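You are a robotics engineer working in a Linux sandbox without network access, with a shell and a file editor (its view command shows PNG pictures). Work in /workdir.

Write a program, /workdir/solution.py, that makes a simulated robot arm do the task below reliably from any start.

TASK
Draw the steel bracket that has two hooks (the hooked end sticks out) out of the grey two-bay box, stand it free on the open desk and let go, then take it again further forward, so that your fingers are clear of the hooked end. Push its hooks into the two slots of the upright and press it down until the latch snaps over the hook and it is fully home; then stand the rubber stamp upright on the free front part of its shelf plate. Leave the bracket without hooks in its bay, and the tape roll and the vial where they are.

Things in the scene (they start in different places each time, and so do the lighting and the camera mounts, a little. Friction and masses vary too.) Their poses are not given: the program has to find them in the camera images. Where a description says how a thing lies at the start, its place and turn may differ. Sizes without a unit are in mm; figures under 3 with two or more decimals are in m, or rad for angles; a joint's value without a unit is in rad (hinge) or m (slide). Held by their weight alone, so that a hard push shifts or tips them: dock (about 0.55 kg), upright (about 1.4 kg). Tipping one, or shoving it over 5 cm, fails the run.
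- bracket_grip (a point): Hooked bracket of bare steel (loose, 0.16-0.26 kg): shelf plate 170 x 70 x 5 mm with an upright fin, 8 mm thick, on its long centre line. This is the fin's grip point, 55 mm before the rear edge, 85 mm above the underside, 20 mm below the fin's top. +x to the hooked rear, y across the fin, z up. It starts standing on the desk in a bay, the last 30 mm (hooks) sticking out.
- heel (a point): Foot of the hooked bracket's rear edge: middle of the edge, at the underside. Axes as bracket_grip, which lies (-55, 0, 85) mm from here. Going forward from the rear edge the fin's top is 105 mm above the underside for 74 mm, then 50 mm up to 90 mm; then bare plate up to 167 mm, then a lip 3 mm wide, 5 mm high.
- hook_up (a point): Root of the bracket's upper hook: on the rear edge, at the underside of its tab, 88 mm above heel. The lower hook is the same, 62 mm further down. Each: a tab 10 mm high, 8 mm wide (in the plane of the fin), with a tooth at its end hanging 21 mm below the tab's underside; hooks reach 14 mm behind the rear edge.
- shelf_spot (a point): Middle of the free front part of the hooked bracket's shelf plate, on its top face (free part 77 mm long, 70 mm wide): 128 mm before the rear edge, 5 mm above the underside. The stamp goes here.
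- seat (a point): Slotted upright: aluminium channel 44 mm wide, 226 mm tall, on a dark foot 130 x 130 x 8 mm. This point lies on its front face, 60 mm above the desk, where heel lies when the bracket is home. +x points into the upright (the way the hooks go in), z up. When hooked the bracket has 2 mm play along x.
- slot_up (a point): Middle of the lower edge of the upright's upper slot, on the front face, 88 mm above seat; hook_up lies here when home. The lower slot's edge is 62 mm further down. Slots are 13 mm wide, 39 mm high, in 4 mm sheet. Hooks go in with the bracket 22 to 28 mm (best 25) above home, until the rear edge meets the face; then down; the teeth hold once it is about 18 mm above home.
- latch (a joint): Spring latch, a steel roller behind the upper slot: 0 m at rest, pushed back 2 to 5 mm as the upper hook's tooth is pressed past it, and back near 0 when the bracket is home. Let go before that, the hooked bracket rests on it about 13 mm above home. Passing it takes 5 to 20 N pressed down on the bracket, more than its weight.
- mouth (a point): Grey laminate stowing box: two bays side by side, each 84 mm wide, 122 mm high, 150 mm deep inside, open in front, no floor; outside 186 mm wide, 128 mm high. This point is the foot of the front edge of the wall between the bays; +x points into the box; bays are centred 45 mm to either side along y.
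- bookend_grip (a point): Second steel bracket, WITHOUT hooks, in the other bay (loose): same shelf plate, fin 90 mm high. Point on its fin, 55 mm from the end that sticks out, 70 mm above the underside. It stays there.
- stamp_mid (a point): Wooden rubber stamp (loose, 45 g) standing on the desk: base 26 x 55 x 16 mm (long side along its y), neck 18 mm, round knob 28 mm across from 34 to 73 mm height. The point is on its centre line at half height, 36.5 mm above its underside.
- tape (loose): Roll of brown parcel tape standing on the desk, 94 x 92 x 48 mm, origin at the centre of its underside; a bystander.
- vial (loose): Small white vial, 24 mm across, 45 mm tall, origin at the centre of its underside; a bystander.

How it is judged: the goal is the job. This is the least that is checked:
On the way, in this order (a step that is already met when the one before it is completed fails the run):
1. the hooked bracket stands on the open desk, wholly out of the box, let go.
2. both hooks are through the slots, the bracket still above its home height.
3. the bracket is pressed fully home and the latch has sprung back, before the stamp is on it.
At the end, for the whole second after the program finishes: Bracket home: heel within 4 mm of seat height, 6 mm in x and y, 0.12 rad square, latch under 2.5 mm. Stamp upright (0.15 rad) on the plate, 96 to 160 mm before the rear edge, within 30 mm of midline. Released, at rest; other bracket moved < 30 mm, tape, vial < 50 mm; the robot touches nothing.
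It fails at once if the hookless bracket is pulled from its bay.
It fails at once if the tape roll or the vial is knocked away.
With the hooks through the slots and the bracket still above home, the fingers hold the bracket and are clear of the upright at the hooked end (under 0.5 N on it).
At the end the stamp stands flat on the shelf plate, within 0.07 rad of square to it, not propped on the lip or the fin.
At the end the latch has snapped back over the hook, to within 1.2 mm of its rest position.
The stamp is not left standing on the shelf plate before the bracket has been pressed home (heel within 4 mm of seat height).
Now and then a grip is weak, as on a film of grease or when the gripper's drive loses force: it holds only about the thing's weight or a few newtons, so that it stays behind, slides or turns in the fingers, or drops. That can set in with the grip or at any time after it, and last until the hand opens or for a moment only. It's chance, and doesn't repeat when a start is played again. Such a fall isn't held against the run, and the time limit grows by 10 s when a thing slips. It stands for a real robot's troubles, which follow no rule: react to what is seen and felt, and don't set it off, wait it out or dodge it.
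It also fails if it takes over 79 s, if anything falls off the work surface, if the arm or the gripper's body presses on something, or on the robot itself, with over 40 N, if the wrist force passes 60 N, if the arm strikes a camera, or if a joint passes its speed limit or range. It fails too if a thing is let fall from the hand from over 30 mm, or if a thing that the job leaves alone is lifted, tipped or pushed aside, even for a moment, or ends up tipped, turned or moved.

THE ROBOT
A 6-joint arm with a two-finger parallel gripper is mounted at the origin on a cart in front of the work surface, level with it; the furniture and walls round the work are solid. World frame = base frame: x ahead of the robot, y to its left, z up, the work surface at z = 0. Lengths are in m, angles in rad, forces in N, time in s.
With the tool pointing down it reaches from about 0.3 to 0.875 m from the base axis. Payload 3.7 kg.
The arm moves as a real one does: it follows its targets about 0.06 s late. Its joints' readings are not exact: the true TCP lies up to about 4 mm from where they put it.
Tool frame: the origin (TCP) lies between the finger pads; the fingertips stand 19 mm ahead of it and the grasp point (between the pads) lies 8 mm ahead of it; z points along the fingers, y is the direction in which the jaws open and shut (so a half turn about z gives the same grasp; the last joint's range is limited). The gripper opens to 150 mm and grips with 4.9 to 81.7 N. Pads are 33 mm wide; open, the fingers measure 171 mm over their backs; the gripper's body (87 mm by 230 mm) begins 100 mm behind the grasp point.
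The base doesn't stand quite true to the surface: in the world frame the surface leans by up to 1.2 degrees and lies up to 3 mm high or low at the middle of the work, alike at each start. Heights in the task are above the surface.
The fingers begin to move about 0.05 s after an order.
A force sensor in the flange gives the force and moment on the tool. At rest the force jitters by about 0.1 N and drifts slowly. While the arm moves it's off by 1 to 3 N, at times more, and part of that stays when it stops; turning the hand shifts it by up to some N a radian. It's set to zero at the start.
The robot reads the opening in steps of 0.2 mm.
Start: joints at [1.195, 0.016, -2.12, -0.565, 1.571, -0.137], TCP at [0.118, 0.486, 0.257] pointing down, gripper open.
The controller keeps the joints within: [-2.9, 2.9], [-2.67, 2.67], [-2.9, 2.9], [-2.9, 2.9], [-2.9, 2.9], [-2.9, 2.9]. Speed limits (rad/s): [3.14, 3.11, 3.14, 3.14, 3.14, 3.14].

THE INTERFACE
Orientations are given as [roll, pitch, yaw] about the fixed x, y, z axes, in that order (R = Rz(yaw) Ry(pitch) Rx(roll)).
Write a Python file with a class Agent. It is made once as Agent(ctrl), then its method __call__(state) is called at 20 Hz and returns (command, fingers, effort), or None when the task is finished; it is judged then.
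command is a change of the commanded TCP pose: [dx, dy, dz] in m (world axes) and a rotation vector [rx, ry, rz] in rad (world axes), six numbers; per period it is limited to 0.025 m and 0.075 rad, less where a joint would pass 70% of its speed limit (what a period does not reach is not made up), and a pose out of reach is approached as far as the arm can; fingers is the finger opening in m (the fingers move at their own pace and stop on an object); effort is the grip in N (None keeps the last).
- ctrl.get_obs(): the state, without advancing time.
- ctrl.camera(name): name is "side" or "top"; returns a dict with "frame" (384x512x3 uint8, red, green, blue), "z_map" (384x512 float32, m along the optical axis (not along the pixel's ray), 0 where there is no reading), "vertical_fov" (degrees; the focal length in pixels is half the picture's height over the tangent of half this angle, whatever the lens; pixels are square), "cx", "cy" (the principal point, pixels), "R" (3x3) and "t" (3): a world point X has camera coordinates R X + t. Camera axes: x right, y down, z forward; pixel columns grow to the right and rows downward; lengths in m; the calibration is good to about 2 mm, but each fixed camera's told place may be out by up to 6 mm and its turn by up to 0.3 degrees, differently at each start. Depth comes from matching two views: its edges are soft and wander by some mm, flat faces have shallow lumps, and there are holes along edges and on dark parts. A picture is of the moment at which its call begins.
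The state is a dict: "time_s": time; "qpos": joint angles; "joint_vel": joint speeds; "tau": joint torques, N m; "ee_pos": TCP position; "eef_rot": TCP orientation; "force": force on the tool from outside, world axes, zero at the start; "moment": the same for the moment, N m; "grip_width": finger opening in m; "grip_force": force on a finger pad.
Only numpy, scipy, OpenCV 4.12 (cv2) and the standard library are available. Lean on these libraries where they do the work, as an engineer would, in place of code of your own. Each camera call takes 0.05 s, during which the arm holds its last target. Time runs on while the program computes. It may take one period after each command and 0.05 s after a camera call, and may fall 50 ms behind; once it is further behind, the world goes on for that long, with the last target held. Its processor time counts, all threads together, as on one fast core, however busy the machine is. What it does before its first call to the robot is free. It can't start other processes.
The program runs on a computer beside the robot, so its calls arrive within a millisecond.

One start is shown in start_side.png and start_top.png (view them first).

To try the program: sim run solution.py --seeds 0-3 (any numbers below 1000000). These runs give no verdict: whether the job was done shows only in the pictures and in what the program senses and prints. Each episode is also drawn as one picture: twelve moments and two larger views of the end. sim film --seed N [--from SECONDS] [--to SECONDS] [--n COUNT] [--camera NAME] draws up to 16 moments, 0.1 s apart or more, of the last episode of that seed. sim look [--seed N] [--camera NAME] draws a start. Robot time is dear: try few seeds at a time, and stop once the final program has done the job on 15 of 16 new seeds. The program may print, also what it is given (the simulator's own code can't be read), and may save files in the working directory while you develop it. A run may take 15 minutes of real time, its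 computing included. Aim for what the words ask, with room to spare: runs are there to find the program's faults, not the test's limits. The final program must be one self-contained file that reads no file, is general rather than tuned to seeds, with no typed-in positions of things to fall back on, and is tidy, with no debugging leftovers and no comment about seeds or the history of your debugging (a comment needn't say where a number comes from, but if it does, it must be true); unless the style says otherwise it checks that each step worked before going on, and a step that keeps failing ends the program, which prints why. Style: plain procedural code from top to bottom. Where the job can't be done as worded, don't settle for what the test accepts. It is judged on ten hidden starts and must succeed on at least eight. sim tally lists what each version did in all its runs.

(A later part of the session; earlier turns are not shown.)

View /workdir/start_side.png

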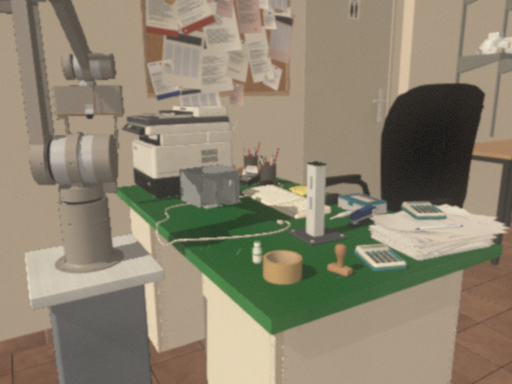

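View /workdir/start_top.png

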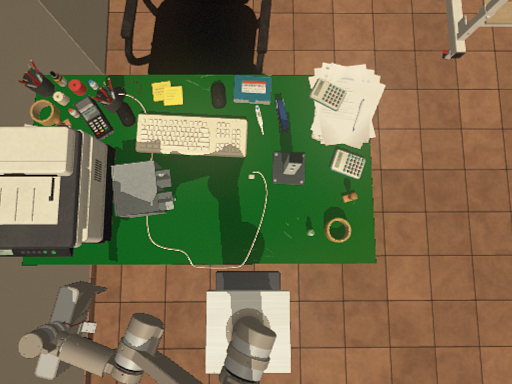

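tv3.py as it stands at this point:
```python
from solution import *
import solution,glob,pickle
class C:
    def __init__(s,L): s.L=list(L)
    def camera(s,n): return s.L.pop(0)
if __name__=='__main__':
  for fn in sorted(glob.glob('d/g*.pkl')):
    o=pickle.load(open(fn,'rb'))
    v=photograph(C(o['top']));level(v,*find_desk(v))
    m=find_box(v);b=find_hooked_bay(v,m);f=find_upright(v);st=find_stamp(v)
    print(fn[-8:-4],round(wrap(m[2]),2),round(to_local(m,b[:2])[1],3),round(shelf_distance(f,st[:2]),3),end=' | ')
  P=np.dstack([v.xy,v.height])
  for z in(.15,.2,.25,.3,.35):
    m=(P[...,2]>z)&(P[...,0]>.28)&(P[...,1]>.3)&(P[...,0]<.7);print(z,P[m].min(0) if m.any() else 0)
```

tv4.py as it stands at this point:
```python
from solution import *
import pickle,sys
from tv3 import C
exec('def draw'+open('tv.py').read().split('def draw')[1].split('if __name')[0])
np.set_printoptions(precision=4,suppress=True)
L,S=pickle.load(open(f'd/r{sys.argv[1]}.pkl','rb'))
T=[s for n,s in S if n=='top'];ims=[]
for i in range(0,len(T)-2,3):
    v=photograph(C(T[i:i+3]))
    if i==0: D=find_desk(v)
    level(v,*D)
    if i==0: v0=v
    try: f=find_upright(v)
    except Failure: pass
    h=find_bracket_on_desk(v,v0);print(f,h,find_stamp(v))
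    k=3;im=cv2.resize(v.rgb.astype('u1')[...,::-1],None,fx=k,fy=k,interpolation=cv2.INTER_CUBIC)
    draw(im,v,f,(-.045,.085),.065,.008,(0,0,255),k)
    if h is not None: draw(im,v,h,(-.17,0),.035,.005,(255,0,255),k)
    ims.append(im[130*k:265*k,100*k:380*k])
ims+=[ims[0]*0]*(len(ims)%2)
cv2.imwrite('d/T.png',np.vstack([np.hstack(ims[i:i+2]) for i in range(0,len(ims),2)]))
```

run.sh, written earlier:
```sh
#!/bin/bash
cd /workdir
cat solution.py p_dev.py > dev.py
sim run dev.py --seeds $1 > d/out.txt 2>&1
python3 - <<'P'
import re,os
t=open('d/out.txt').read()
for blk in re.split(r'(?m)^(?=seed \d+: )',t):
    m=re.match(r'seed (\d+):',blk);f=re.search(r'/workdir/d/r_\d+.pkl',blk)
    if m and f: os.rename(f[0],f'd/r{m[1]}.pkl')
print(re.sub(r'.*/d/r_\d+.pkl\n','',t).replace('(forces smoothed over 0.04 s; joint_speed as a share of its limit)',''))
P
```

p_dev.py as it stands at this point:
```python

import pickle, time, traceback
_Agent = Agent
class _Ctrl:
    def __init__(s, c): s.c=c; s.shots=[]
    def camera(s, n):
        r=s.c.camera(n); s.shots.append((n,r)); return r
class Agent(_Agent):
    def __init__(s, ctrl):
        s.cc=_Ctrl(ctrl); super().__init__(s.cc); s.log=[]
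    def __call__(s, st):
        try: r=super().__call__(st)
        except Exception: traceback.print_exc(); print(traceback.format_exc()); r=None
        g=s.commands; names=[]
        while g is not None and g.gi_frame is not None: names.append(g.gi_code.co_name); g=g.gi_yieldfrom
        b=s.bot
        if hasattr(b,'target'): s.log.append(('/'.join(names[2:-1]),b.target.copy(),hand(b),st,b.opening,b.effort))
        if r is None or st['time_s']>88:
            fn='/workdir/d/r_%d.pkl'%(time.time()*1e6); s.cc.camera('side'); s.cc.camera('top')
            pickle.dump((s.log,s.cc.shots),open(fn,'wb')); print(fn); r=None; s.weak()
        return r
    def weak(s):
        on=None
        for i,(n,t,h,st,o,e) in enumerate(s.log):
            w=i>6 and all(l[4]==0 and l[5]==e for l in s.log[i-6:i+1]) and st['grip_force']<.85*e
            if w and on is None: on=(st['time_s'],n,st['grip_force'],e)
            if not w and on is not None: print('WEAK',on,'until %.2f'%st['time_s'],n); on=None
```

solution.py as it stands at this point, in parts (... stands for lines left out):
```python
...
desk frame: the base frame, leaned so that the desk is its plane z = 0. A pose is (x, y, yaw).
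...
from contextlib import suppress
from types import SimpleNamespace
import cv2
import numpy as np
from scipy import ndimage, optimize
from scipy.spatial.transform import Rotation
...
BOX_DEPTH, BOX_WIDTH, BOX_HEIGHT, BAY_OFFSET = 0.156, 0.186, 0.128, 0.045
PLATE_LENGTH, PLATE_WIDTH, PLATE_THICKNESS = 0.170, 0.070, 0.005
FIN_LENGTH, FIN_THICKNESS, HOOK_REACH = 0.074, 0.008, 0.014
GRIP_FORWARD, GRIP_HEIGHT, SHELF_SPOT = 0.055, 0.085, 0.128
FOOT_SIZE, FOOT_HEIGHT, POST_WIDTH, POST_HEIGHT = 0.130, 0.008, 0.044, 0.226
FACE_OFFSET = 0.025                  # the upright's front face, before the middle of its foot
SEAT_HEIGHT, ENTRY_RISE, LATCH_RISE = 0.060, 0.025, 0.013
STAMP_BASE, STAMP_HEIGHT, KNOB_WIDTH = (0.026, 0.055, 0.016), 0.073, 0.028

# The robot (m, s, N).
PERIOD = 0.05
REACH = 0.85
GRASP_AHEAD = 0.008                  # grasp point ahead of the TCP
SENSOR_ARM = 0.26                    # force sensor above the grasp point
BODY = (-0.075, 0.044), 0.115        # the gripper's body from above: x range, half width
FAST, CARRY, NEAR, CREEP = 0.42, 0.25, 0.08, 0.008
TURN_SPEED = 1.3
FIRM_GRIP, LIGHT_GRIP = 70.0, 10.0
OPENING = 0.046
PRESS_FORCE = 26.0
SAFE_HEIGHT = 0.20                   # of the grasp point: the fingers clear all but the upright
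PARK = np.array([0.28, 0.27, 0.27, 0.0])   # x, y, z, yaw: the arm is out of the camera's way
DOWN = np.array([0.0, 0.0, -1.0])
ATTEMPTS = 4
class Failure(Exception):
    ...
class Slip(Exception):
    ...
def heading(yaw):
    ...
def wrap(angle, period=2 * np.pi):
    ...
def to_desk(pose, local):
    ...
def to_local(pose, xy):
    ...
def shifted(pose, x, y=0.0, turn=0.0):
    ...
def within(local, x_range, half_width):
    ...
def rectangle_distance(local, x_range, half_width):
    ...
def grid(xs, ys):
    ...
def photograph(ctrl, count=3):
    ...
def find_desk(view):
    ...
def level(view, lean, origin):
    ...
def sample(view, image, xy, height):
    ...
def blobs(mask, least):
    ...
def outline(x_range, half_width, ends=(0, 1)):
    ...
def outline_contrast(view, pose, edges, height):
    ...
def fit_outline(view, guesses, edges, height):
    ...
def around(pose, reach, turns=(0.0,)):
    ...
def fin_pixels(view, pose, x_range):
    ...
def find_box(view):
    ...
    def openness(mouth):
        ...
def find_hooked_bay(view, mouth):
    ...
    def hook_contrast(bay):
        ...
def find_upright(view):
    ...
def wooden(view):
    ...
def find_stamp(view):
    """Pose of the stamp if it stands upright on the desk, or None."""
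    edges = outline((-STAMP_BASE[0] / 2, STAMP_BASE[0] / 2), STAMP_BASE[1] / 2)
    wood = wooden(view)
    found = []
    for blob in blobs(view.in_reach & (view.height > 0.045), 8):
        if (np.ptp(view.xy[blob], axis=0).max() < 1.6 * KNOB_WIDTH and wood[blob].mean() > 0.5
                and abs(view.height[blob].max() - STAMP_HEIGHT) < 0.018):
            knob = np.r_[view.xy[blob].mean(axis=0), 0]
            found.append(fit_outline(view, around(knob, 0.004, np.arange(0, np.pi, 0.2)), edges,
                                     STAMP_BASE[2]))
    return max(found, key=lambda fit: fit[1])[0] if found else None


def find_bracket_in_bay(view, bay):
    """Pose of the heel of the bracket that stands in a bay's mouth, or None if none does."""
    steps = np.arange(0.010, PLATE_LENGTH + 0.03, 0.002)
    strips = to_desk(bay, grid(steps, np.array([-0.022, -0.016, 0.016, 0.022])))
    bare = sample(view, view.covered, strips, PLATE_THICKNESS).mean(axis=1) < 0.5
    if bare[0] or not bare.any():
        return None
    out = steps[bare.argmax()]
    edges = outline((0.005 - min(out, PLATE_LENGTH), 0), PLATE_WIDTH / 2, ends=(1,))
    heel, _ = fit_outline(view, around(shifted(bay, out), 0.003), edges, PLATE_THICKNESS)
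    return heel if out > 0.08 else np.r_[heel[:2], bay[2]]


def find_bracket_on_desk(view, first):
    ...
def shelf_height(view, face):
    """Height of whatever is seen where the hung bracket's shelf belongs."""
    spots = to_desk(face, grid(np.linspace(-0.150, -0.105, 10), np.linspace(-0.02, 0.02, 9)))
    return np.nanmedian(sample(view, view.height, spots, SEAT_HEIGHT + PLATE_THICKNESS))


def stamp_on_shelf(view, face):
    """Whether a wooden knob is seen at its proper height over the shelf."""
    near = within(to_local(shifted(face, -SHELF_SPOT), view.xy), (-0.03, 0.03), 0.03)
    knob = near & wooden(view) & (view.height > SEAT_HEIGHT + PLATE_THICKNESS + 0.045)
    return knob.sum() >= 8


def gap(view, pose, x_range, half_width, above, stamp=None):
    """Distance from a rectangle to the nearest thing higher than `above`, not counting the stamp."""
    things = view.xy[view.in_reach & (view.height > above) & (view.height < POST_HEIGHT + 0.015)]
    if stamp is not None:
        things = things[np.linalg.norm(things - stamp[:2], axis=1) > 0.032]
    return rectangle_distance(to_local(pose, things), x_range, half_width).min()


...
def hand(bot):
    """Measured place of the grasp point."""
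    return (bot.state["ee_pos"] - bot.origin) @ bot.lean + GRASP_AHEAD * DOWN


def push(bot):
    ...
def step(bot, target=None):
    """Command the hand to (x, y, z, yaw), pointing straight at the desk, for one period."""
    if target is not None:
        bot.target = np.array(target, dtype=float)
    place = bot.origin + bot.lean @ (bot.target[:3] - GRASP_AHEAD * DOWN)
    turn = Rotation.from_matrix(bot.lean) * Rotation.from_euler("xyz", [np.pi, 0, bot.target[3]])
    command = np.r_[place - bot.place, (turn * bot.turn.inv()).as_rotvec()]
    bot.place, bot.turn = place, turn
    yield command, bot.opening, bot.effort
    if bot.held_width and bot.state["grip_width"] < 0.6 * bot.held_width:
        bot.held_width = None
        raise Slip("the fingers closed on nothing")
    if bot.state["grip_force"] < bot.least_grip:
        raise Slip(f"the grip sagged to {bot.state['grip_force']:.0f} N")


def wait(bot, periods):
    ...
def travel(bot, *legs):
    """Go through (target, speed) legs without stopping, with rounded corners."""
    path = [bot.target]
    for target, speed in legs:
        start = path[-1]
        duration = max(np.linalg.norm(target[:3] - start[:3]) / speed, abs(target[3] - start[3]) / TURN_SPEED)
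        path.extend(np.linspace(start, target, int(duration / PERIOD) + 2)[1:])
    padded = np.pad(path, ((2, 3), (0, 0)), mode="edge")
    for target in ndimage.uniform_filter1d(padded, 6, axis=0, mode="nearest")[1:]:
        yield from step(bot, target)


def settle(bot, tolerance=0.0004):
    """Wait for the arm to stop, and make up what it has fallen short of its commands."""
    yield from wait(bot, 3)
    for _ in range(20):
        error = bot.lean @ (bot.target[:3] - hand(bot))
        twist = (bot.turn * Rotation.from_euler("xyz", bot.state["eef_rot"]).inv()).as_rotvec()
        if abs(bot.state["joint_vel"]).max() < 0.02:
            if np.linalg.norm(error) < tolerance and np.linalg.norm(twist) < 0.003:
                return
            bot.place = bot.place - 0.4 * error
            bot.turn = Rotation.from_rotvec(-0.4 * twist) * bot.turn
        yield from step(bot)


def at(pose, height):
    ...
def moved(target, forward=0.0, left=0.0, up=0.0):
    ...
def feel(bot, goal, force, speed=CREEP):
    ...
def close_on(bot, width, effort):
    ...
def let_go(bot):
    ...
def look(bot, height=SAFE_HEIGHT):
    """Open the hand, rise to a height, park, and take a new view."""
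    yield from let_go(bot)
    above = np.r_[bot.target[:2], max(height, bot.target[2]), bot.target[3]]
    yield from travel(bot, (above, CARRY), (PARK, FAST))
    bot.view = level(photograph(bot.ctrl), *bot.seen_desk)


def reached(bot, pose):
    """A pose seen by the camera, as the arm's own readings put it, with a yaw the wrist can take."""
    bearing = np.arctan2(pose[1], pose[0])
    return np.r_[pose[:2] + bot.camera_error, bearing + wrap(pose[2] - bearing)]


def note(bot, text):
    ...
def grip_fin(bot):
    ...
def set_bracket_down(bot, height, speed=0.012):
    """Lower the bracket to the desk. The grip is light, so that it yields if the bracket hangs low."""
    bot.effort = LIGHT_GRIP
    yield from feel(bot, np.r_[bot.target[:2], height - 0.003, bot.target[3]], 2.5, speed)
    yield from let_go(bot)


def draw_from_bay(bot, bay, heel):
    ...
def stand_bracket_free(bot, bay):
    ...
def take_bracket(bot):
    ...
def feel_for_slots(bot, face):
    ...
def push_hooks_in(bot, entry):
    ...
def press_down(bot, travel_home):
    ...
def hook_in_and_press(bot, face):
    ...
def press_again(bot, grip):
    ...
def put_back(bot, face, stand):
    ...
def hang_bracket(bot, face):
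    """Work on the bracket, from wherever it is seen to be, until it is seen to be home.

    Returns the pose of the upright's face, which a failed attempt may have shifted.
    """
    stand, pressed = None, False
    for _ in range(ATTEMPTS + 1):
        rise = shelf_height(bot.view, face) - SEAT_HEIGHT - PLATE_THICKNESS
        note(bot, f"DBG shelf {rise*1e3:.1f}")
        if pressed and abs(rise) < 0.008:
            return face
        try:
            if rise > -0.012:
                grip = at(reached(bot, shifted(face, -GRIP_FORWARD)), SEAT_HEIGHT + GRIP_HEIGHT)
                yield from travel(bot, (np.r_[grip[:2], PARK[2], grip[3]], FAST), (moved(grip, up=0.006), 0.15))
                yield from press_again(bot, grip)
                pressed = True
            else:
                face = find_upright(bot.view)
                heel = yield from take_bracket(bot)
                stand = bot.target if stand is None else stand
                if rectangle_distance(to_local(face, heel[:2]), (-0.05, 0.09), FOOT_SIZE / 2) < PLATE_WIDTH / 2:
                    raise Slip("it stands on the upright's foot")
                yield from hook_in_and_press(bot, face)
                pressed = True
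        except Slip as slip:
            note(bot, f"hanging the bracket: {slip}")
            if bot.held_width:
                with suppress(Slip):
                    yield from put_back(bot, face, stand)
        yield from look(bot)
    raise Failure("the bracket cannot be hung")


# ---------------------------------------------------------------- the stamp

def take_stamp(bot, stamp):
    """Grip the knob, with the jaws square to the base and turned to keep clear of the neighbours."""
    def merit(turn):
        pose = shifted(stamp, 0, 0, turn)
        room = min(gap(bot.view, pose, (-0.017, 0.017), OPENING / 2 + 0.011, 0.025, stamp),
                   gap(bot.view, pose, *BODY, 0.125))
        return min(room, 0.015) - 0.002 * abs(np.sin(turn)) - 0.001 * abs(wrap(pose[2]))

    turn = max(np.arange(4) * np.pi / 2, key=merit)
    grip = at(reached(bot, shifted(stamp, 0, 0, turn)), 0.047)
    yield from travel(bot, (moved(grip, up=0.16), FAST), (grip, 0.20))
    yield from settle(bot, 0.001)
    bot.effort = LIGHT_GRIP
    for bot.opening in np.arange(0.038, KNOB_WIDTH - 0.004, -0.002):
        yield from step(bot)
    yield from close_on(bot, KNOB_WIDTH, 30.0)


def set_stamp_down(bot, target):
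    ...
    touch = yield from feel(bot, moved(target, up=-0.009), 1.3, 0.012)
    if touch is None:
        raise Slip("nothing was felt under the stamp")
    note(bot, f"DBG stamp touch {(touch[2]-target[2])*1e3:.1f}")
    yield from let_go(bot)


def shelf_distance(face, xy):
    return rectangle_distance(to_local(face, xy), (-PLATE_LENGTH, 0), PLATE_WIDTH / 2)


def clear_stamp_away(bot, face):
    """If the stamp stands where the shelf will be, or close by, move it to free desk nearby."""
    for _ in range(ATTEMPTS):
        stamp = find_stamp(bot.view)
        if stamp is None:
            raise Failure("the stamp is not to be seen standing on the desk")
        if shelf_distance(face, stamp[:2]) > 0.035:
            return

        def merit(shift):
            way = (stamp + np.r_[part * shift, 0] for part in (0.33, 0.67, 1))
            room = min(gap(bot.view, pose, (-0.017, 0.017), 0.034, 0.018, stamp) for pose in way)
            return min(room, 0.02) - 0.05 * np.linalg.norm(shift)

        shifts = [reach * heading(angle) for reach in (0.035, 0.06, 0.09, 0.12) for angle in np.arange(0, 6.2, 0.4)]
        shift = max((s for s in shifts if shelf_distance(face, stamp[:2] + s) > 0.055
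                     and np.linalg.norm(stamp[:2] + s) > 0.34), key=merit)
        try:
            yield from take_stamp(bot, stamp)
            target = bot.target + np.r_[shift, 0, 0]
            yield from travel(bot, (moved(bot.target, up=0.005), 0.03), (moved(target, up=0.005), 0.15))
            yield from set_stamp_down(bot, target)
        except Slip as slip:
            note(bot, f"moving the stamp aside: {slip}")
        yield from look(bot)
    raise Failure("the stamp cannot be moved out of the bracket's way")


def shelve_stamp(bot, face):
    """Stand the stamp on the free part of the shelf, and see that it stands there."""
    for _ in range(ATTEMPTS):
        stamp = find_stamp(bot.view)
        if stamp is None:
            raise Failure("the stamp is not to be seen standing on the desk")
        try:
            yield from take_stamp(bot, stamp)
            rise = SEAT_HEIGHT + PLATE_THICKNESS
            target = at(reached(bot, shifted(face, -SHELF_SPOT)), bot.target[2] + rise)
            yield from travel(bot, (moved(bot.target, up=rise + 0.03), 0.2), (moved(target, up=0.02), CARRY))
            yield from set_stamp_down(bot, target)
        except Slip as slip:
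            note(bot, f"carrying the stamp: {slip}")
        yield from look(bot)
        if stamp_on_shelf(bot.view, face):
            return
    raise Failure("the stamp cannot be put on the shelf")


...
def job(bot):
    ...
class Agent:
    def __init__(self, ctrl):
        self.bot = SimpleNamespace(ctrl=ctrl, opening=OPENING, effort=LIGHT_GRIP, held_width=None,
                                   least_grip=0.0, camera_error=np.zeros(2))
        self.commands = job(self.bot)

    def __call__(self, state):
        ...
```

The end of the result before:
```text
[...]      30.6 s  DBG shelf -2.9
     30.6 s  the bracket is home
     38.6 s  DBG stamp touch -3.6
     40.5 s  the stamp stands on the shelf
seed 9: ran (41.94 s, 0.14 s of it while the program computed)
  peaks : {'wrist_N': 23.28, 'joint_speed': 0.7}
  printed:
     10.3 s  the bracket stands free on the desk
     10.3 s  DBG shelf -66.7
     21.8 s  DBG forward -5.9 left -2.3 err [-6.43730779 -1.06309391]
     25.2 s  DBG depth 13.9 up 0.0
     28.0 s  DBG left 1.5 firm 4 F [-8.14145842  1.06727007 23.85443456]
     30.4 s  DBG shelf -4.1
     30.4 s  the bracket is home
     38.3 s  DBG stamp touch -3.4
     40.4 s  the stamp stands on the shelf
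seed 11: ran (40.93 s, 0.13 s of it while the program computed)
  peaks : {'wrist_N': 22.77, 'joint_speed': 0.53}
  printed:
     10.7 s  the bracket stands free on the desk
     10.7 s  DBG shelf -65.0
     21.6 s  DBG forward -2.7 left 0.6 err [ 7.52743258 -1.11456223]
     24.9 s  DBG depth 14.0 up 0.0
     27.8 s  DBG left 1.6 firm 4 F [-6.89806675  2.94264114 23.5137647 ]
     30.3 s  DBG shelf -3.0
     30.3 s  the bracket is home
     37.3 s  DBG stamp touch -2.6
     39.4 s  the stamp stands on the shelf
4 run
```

```bash
cd /workdir; cat > fin.py <<'E'
from solution import *
import pickle,sys
from tv3 import C
ims=[]
for sd in sys.argv[1:]:
    L,S=pickle.load(open(f'd/r{sd}.pkl','rb'))
    T=[s for n,s in S if n=='top'];v0=photograph(C(T[:3]));D=find_desk(v0);level(v0,*D)
    v=level(photograph(C(T[-4:-1])),*D);f=find_upright(v0)
    P=to_desk(f,grid(np.linspace(.06,-.06,160),np.linspace(-.21,.05,346))[...,::-1])
    a=np.dstack([sample(v,v.rgb[...,k],P,.07) for k in(2,1,0)]).astype('u1')
    c=[s for n,s in S if n=='side'][-1];p=c['R']@np.r_[to_desk(f,(-.07,0)),.1]+c['t'];F=192/np.tan(np.radians(c['vertical_fov'])/2);u,w=(p[:2]/p[2]*F+[c['cx'],c['cy']]).astype(int)
    b=cv2.resize(c['frame'][w-40:w+40,u-50:u+50,::-1],(346,277),interpolation=cv2.INTER_CUBIC)
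    im=np.vstack([a,b]);cv2.putText(im,sd,(5,20),0,.7,(255,255,255),2);ims.append(im)
    q=np.array([l[3]['qpos'] for l in L]);jv=np.array([l[3]['joint_vel'] for l in L]);i,j=np.unravel_index(abs(jv).argmax(),jv.shape)
    m0=find_box(v0);m1=find_box(v)
    print(sd,'qmax',abs(q).max(0).round(2),'vmax j%d %.2f'%(j+1,jv[i,j]),L[i][0],'upright moved',((find_upright(v)-f)*1e3).round(1),'box',((m1-m0)[:2]*1e3).round(1))
ims+=[ims[0]*0]*(-len(ims)%4)
cv2.imwrite('d/T.png',np.vstack([np.hstack(ims[i:i+4]) for i in range(0,len(ims),4)]))
E
python3 fin.py 1 2 3 4 5 6 7 8 9 11 12 36
```

View /workdir/d/T.png

```text
1 qmax [1.2  0.7  2.38 1.16 1.58 1.83] vmax j6 -1.40 hook_in_and_press/feel_for_slots/travel upright moved [ 3.3 -0.8  7.3] box [ 0. -0.]
2 qmax [1.2  0.73 2.49 1.29 1.58 2.2 ] vmax j6 -1.60 hook_in_and_press/feel_for_slots/travel upright moved [ 1.8 -0.6 10.9] box [ 27.8 153.9]
3 qmax [1.2  0.57 2.55 1.33 1.58 2.  ] vmax j6 -1.46 hook_in_and_press/feel_for_slots/travel upright moved [ 1.3 -0.9 12.9] box [0. 0.]
4 qmax [1.2  0.58 2.42 1.24 1.58 1.98] vmax j6 -1.47 hook_in_and_press/feel_for_slots/travel upright moved [-0.4 -0.   2.6] box [ 0. -0.]
5 qmax [1.2  0.53 2.76 1.51 1.58 2.22] vmax j6 -1.67 hook_in_and_press/feel_for_slots/travel upright moved [ 3.6 -1.8 23.6] box [-0.  0.]
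6 qmax [1.2  0.66 2.41 1.22 1.58 2.03] vmax j6 -1.64 hook_in_and_press/feel_for_slots/travel upright moved [ 1.7 -0.7  9.4] box [ 0. -0.]
7 qmax [1.2  0.51 2.54 1.47 1.58 1.76] vmax j6 -1.53 hook_in_and_press/feel_for_slots/travel upright moved [ 2.7 -1.4  8.8] box [-0.  0.]
8 qmax [1.2  0.72 2.43 1.19 1.58 2.01] vmax j6 -1.55 hook_in_and_press/feel_for_slots/travel upright moved [ 2.6 -0.7  4.1] box [  8.2 155.8]
9 qmax [1.2  0.54 2.43 1.35 1.58 2.04] vmax j6 -2.19 take_stamp/travel upright moved [ 1.4 -0.7  9.2] box [-0.  0.]
11 qmax [1.2  0.54 2.53 1.35 1.58 2.03] vmax j6 -1.68 take_stamp/travel upright moved [ 3.  -1.6 20.1] box [ 22.8 152.9]
12 qmax [1.2  0.54 2.48 1.38 1.58 2.13] vmax j6 -1.52 hook_in_and_press/feel_for_slots/travel upright moved [ 0.9 -0.4  8.7] box [ 24.4 155.1]
36 qmax [1.2  0.64 2.72 1.64 1.58 1.68] vmax j6 -1.79 take_stamp/travel upright moved [ 0.3 -0.2  1.8] box [ 0. -0.]
```

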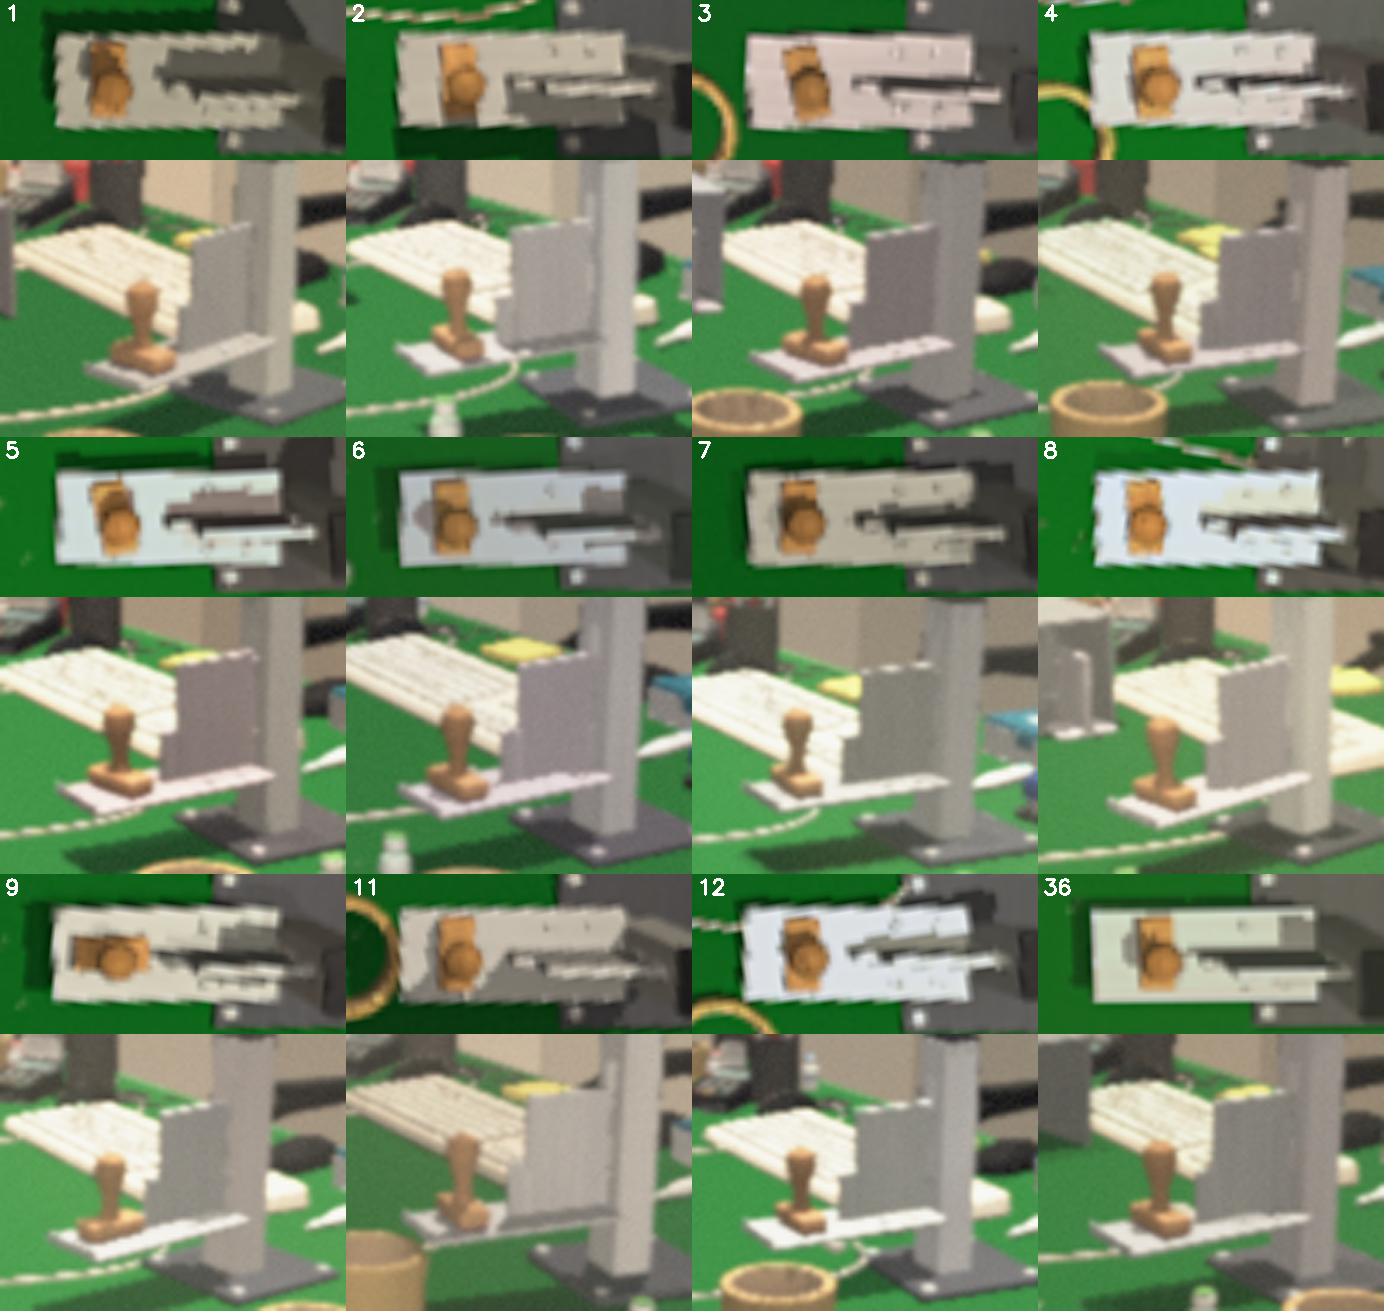

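```bash
cd /workdir; python3 - <<'E'
s=open('p_vis.py').read()
s=s.replace('''def find_bracket_in_bay(''','''def find_fallen_stamp(view, first):
    """Pose of the knob of the stamp lying on the desk, with x towards its base, or None."""
    others = wooden(first) & (np.linalg.norm(first.xy - find_stamp(first)[:2], axis=-1) > 0.036)
    wood = wooden(view) & ~ndimage.binary_dilation(others)
    patches = blobs(wood & view.in_reach & (abs(view.height - 0.02) < 0.035), 50)
    if not patches:
        return None
    patch = max(patches, key=lambda blob: len(blob[0]))
    places = view.xy[patch].mean(axis=0) + grid(*2 * [np.arange(-0.055, 0.055, 0.002)])
    places = places[sample(view, wood.astype(np.float32), places, 0.02) > 0.5]
    heights = np.fmax(sample(view, view.height, places, 0.02), 0.015)
    axis = np.linalg.svd(places - places.mean(axis=0), full_matrices=False)[2][0]
    middle = np.r_[places.mean(axis=0), np.arctan2(axis[1], axis[0])]

    def bulk_at_front(pose):
        along = to_local(pose, places)[:, 0]
        return heights[along > along.max() - 0.018].sum()

    middle = max(middle, shifted(middle, 0, 0, np.pi), key=bulk_at_front)
    return shifted(middle, to_local(middle, places)[:, 0].min() + 0.018)


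def find_bracket_in_bay(''')
s=s.replace('''above, stamp=None):
    """Distance from a rectangle to the nearest thing higher than `above`, not counting the stamp."""''','''above, stamp=None, stamp_radius=0.032):
    """Distance from a rectangle to the nearest thing higher than `above`, not counting the stamp."""''').replace("axis=1) > 0.032]","axis=1) > stamp_radius]")
s=s.replace("(-0.03, 0.03), 0.03)\n    knob","(-0.025, 0.025), 0.025)\n    knob")
open('p_vis.py','w').write(s)

s=open('p_mot.py').read()
s=s.replace('''    return (bot.state["ee_pos"] - bot.origin) @ bot.lean + GRASP_AHEAD * DOWN''','''    return (bot.state["ee_pos"] + bot.turn.apply([0, 0, GRASP_AHEAD]) - bot.origin) @ bot.lean''')
s=s.replace('''    """Command the hand to (x, y, z, yaw), pointing straight at the desk, for one period."""''','''    """Command the grasp point to a target (x, y, z, yaw) for one period, and watch the grip."""''')
s=s.replace('''    place = bot.origin + bot.lean @ (bot.target[:3] - GRASP_AHEAD * DOWN)
    turn = Rotation.from_matrix(bot.lean) * Rotation.from_euler("xyz", [np.pi, 0, bot.target[3]])
''','''    turn = Rotation.from_matrix(bot.lean) * Rotation.from_euler("xyz", [np.pi, bot.pitch, bot.target[3]])
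    place = bot.origin + bot.lean @ bot.target[:3] - turn.apply([0, 0, GRASP_AHEAD])
''')
s=s.replace('''        duration = max(np.linalg.norm(target[:3] - start[:3]) / speed, abs(target[3] - start[3]) / TURN_SPEED)
''','''        turn = target[3] - start[3]
        duration = max(np.linalg.norm(target[:3] - start[:3]) / speed, abs(turn) / TURN_SPEED,
                       abs(turn - bearing(target) + bearing(start)) / WRIST_SPEED)
''')
s=s.replace('''    bearing = np.arctan2(pose[1], pose[0])
    return np.r_[pose[:2] + bot.camera_error, bearing + wrap(pose[2] - bearing)]''','''    return np.r_[pose[:2] + bot.camera_error, bearing(pose) + wrap(pose[2] - bearing(pose))]''')
s=s.replace('''def settle(''','''def tilt(bot, pitch):
    """Swing the hand about the grasp point; at a pitch of 0 it points straight at the desk."""
    count = int(abs(pitch - bot.pitch) / 0.6 / PERIOD) + 2
    for bot.pitch in bot.pitch + (pitch - bot.pitch) * (1 - np.cos(np.linspace(0, np.pi, count))) / 2:
        yield from step(bot)


def settle(''')
s=s.replace('''    yield from travel(bot, (above, CARRY), (PARK, FAST))
''','''    if bot.pitch:
        yield from travel(bot, (above, CARRY))
        yield from tilt(bot, 0.0)
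    yield from travel(bot, (above, CARRY), (PARK, FAST))
''')
s=s.replace('''    bot.effort = LIGHT_GRIP
    for bot.opening in np.arange(0.038, KNOB_WIDTH - 0.004, -0.002):
        yield from step(bot)
    yield from close_on(bot, KNOB_WIDTH, 30.0)
''','''    yield from grip_knob(bot)
''')
s=s.replace('''def take_stamp(''','''def grip_knob(bot):
    bot.effort = LIGHT_GRIP
    for bot.opening in np.arange(0.038, KNOB_WIDTH - 0.004, -0.002):
        yield from step(bot)
    yield from close_on(bot, KNOB_WIDTH, STAMP_GRIP)


def take_stamp(''')
s=s.replace("gap(bot.view, pose, (-0.017, 0.017), OPENING / 2 + 0.011, 0.025, stamp)","gap(bot.view, pose, *FINGERS, 0.025, stamp)").replace("gap(bot.view, pose, (-0.017, 0.017), 0.034, 0.018, stamp)","gap(bot.view, pose, *FINGERS, 0.018, stamp)")
s=s.replace("+ s) > 0.34)","+ s) > 0.37)")
s=s.replace('''def shelf_distance(''','''def stand_stamp_up(bot):
    """Take the fallen stamp by its knob, swing it upright over open desk and stand it there."""
    knob = find_fallen_stamp(bot.view, bot.first_view)
    if knob is None:
        raise Failure("the stamp is not to be seen on the desk")
    body = shifted(knob, 0.025)
    if min(gap(bot.view, knob, *FINGERS, 0.02, body, 0.05), gap(bot.view, knob, *BODY, 0.10)) < 0.003:
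        raise Failure("the stamp has fallen where the hand cannot get at it")

    def room(spot):
        return gap(bot.view, spot, (-0.05, 0.36), BODY[1], 0.035, body, 0.05)

    spot = max((np.r_[radius * heading(yaw), yaw] for radius in (0.40, 0.44, 0.48)
                for yaw in np.arange(-0.4, 0.4, 0.03)), key=room)
    if room(spot) < 0.005:
        raise Failure("there is no room to stand the stamp up")
    note(bot, "standing the fallen stamp up")
    grip = at(reached(bot, knob), 0.02)
    yield from travel(bot, (moved(grip, up=0.19), FAST), (grip, 0.20))
    yield from settle(bot, 0.001)
    yield from feel(bot, moved(grip, up=-0.016), 2.5)
    yield from travel(bot, (moved(bot.target, up=0.003), NEAR))
    yield from grip_knob(bot)
    above = at(reached(bot, spot), 0.11)
    yield from travel(bot, (moved(bot.target, up=0.19), CARRY), (moved(above, up=0.09), FAST), (above, CARRY))
    yield from tilt(bot, 1.4)
    yield from travel(bot, (moved(above, up=-0.035), NEAR))
    yield from set_stamp_down(bot, moved(above, up=-0.06))


def shelf_distance(''')
s=s.replace('''        if stamp is None:
            raise Failure("the stamp is not to be seen standing on the desk")
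        try:
            yield from take_stamp(bot, stamp)
            rise = SEAT_HEIGHT + PLATE_THICKNESS
            target = at(reached(bot, shifted(face, -SHELF_SPOT)), bot.target[2] + rise)
            yield from travel(bot, (moved(bot.target, up=rise + 0.03), 0.2), (moved(target, up=0.02), CARRY))
            yield from set_stamp_down(bot, target)
''','''        try:
            if stamp is None:
                yield from stand_stamp_up(bot)
            else:
                yield from take_stamp(bot, stamp)
                rise = SEAT_HEIGHT + PLATE_THICKNESS
                target = at(reached(bot, shifted(face, -SHELF_SPOT)), bot.target[2] + rise)
                yield from travel(bot, (moved(bot.target, up=rise + 0.03), 0.2), (moved(target, up=0.02), CARRY))
                yield from set_stamp_down(bot, target)
''')
s=s.replace("least_grip=0.0, ","least_grip=0.0, pitch=0.0, ")
open('p_mot.py','w').write(s)
s=open('p_head.py').read()
s=s.replace("TURN_SPEED = 1.3","TURN_SPEED, WRIST_SPEED = 1.3, 1.7").replace("FIRM_GRIP, LIGHT_GRIP = 70.0, 10.0","FIRM_GRIP, STAMP_GRIP, LIGHT_GRIP = 70.0, 30.0, 10.0")
s=s.replace("FAST, CARRY","FINGERS = (-0.017, 0.017), 0.034     # likewise the fingers, at OPENING\nFAST, CARRY")
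s=s.replace("def wrap(","def bearing(place):\n    return np.arctan2(place[1], place[0])\n\n\ndef wrap(")
open('p_head.py','w').write(s)
s=open('p_dev.py').read()
s=s.replace("        b=s.bot\n","""        b=s.bot
        for F in FAULTS:
            if F[0] in '/'.join(names) and F[4:]==[] and (F[1](b,names)): F.append(st['time_s']+F[2])
            if F[4:] and F[4]<=st['time_s']<F[4]+F[3] and r is not None: r=(r[0],0.04 if st['grip_width']>.02 else 0.014,r[2])
""").replace("_Agent = Agent","_Agent = Agent\nFAULTS = []\n#FAULT")
open('p_dev.py','w').write(s)
s=open('run.sh').read()
s=s.replace("sim run",'[ -n "$2" ] && echo "FAULTS += [$2]" >> dev.py\nsim run')
open('run.sh','w').write(s)
E
cat p_head.py p_vis.py p_mot.py > solution.py
python3 - <<'E'
from solution import *
import glob,pickle
from tv3 import C
o=[]
for fn in sorted(glob.glob('d/g*.pkl')):
    v=photograph(C(pickle.load(open(fn,'rb'))['top']));level(v,*find_desk(v));s=find_stamp(v)
    o.append(np.nanmax(v.height[np.linalg.norm(v.xy-s[:2],axis=-1)<.02]))
print(np.sort(o).round(3))
E
./run.sh 2 "['draw_from_bay/travel',lambda b,n:b.held_width,0.7,0.4],['shelve_stamp/travel',lambda b,n:b.held_width,0.75,0.25]"
```

```text
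[0.069 0.07  0.07  0.07  0.07  0.071 0.071 0.071 0.071 0.071 0.071 0.071
 0.071 0.071 0.071 0.071 0.071 0.071 0.072 0.072 0.072 0.072 0.072 0.072
 0.072 0.072 0.073 0.073 0.073 0.073 0.073 0.073 0.073 0.073 0.073 0.073
 0.073 0.074 0.074 0.074 0.074 0.074 0.074 0.074 0.075 0.075 0.075 0.075
 0.075 0.075 0.075 0.075 0.076 0.076 0.076 0.076 0.076 0.076]
seed 2: ran (57.17 s, 0.07 s of it while the program computed)
  peaks : {'wrist_N': 23.75, 'joint_speed': 0.51}
  printed:
      6.8 s  drawing the bracket: the fingers closed on nothing
     18.3 s  the bracket stands free on the desk
     18.3 s  DBG shelf -64.3
     30.3 s  DBG forward -6.5 left -3.8 err [-3.5405109   0.62354439]
     33.4 s  DBG depth 14.1 up 0.0
     36.3 s  DBG left 0.9 firm 4 F [-8.14237657  2.52675644 23.67621231]
     38.6 s  DBG shelf -1.7
     38.6 s  the bracket is home
     43.6 s  carrying the stamp: the fingers closed on nothing
     53.7 s  DBG stamp touch -2.6
     55.6 s  the stamp stands on the shelf
    WEAK (6.35, 'draw_from_bay/travel', 0.7784363476093858, 70.0) until 6.80 look/let_go
    WEAK (43.1667, 'travel', 0.0, 30.0) until 43.57 look/let_go
seed 2 drawn, picture: /workdir/pics/film_80_2.png
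1 run
```

```bash
cd /workdir; sed -i 's/STAMP_HEIGHT) < 0.018/STAMP_HEIGHT) < 0.011/' p_vis.py; cat p_head.py p_vis.py p_mot.py > solution.py
./run.sh 2,8 "['shelve_stamp/travel',lambda b,n:b.held_width,1.0,0.25]";  ./run.sh 3 "['feel_for_slots/feel',lambda b,n:b.held_width,0.5,0.4]"; python3 tv4.py 2
```

```text
seed 2: ran (47.95 s)
  peaks : {'wrist_N': 23.44, 'joint_speed': 0.51}
  printed:
     10.8 s  the bracket stands free on the desk
     10.8 s  DBG shelf -63.9
     21.6 s  DBG forward -6.6 left -3.8 err [-3.5405109   0.62354439]
     24.8 s  DBG depth 13.9 up 0.0
     27.8 s  DBG left 0.3 firm 4 F [-8.28172829  3.22814332 23.70037173]
     30.1 s  DBG shelf -2.6
     30.1 s  the bracket is home
     35.3 s  carrying the stamp: the fingers closed on nothing
     44.4 s  DBG stamp touch -2.8
     46.4 s  the stamp stands on the shelf
    WEAK (34.9, 'travel', 0.0, 30.0) until 35.30 look/let_go
seed 8: ran (48.17 s, 0.12 s of it while the program computed)
  peaks : {'wrist_N': 22.74, 'joint_speed': 0.49}
  printed:
     10.4 s  the bracket stands free on the desk
     10.4 s  DBG shelf -65.1
     21.7 s  DBG forward 1.3 left -0.0 err [0. 0.]
     25.1 s  DBG depth 14.0 up 0.0
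     27.9 s  DBG left 1.7 firm 4 F [-7.1201762   1.13216765 23.99684855]
     30.2 s  DBG shelf -2.6
     30.2 s  the bracket is home
     35.5 s  carrying the stamp: the fingers closed on nothing
     44.7 s  DBG stamp touch -3.0
     46.6 s  the stamp stands on the shelf
    WEAK (35.0667, 'travel', 0.0, 30.0) until 35.47 look/let_go
seed 2 drawn, picture: /workdir/pics/film_82_2.png
seed 8 drawn, picture: /workdir/pics/film_82_8.png
2 run

seed 3: ran (62.63 s, 0.17 s of it while the program computed)
  peaks : {'wrist_N': 23.57, 'joint_speed': 0.51}
  printed:
     10.5 s  the bracket stands free on the desk
     10.5 s  DBG shelf -64.3
     18.2 s  hanging the bracket: the grip sagged to 0 N
     20.5 s  DBG shelf -24.9
     24.6 s  hanging the bracket: it stands on the upright's foot
     32.0 s  DBG shelf -63.9
     43.5 s  DBG forward -5.0 left -3.8 err [0.34218983 6.51552042]
     46.6 s  DBG depth 13.9 up 0.0
     49.5 s  DBG left 0.7 firm 4 F [-7.89773575  1.7599546  23.98339273]
     51.8 s  DBG shelf -1.4
     51.8 s  the bracket is home
     59.0 s  DBG stamp touch -1.8
     61.1 s  the stamp stands on the shelf
    WEAK (18.2167, 'put_back/wait', 0.0, 70.0) until 18.67 look/let_go
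seed 3 drawn, picture: /workdir/pics/film_83_3.png
1 run

[ 0.6277 -0.1361 -0.1591] None [ 0.5414 -0.392   2.79  ]
[ 0.6277 -0.1362 -0.1588] [0.4445 0.1253 4.5422] [ 0.5414 -0.392   2.7901]
[ 0.63   -0.1368 -0.1489] [ 0.4646 -0.1169  2.9896] [ 0.5414 -0.392   2.7891]
[ 0.63   -0.1368 -0.149 ] [ 0.4646 -0.1168  2.9908] [ 0.5226 -0.2744  2.7948]
[ 0.63   -0.1368 -0.1484] [ 0.4647 -0.1166  2.9879] None
```

```bash
cd /workdir; python3 - <<'E'
s=open('p_vis.py').read()
s=s.replace("np.nanmedian(sample(view, view.height, spots, SEAT_HEIGHT + PLATE_THICKNESS))","np.nanpercentile(sample(view, view.height, spots, SEAT_HEIGHT + PLATE_THICKNESS), 35)")
open('p_vis.py','w').write(s)
s=open('p_mot.py').read()
s=s.replace("if pressed and abs(rise) < 0.008:","if pressed and -0.012 < rise < 0.004:")
open('p_mot.py','w').write(s)
s=open('run.sh').read()
s=s.replace("sim run",'[ -n "$3" ] && cat $3 >> dev.py\nsim run')
open('run.sh','w').write(s)
E
cat > topple.py <<'E'
_shelve=shelve_stamp
def shelve_stamp(bot,face):
    st=find_stamp(bot.view)
    if st[0]>.53: st[2]+=np.pi/2
    yield from take_stamp(bot,st)
    yield from travel(bot,(moved(bot.target,up=.07),CARRY),(np.r_[.42,-.33,.12,bot.target[3]],CARRY),(np.r_[.42,-.33,.06,bot.target[3]],CARRY))
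    yield from tilt(bot,1.05)
    yield from look(bot)
    print('fallen',find_stamp(bot.view),find_fallen_stamp(bot.view,bot.first_view))
    yield from _shelve(bot,face)
E
cat p_head.py p_vis.py p_mot.py > solution.py; ./run.sh 3,8 "" topple.py; python3 tv4.py 8
```

View /workdir/d/T.png

```text
seed 3: ran (71.95 s, 0.3 s of it while the program computed)
  peaks : {'wrist_N': 23.72, 'joint_speed': 0.49}
  printed:
     10.6 s  the bracket stands free on the desk
     10.6 s  DBG shelf -64.3
     22.8 s  DBG forward 3.1 left 2.7 err [0. 0.]
     26.2 s  DBG depth 13.9 up 0.0
     29.0 s  DBG left 1.4 firm 4 F [-7.8090093   1.75953375 24.28230078]
     31.4 s  DBG shelf -2.3
     31.4 s  the bracket is home
    fallen None [ 0.4532298  -0.34119778  2.84986173]
     42.4 s  standing the fallen stamp up
     57.4 s  DBG stamp touch 11.3
     68.3 s  DBG stamp touch -2.4
     70.4 s  the stamp stands on the shelf
seed 8: stopped at 36.26 s: the force at the wrist passed 60 N (36.26 s, 0.16 s of it while the program computed)
  peaks : {'wrist_N': 60.46, 'joint_speed': 0.49}
  printed:
     10.3 s  the bracket stands free on the desk
     10.3 s  DBG shelf -65.2
     21.7 s  DBG forward 1.2 left -0.3 err [0. 0.]
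     25.1 s  DBG depth 14.1 up 0.0
     28.0 s  DBG left 1.6 firm 4 F [-6.66964794  1.52541213 23.99451897]
     30.3 s  DBG shelf -3.4
     30.3 s  the bracket is home
seed 3 drawn, picture: /workdir/pics/film_85_3.png
seed 8 drawn, picture: /workdir/pics/film_85_8.png
2 run

[ 0.5776 -0.1082  0.1146] None [ 0.5434 -0.3861  0.3977]
[ 0.5776 -0.1082  0.1146] [0.4944 0.096  4.6806] [ 0.5432 -0.3856  0.3573]
[ 0.5796 -0.1089  0.1195] [ 0.4139 -0.1351  3.2456] [ 0.5432 -0.3856  0.3563]
[ 0.5796 -0.1089  0.1191] [ 0.4139 -0.1351  3.2453] [ 0.5089 -0.2832  0.2001]
[ 0.5796 -0.1089  0.1194] [ 0.4141 -0.1355  3.2453] None
```

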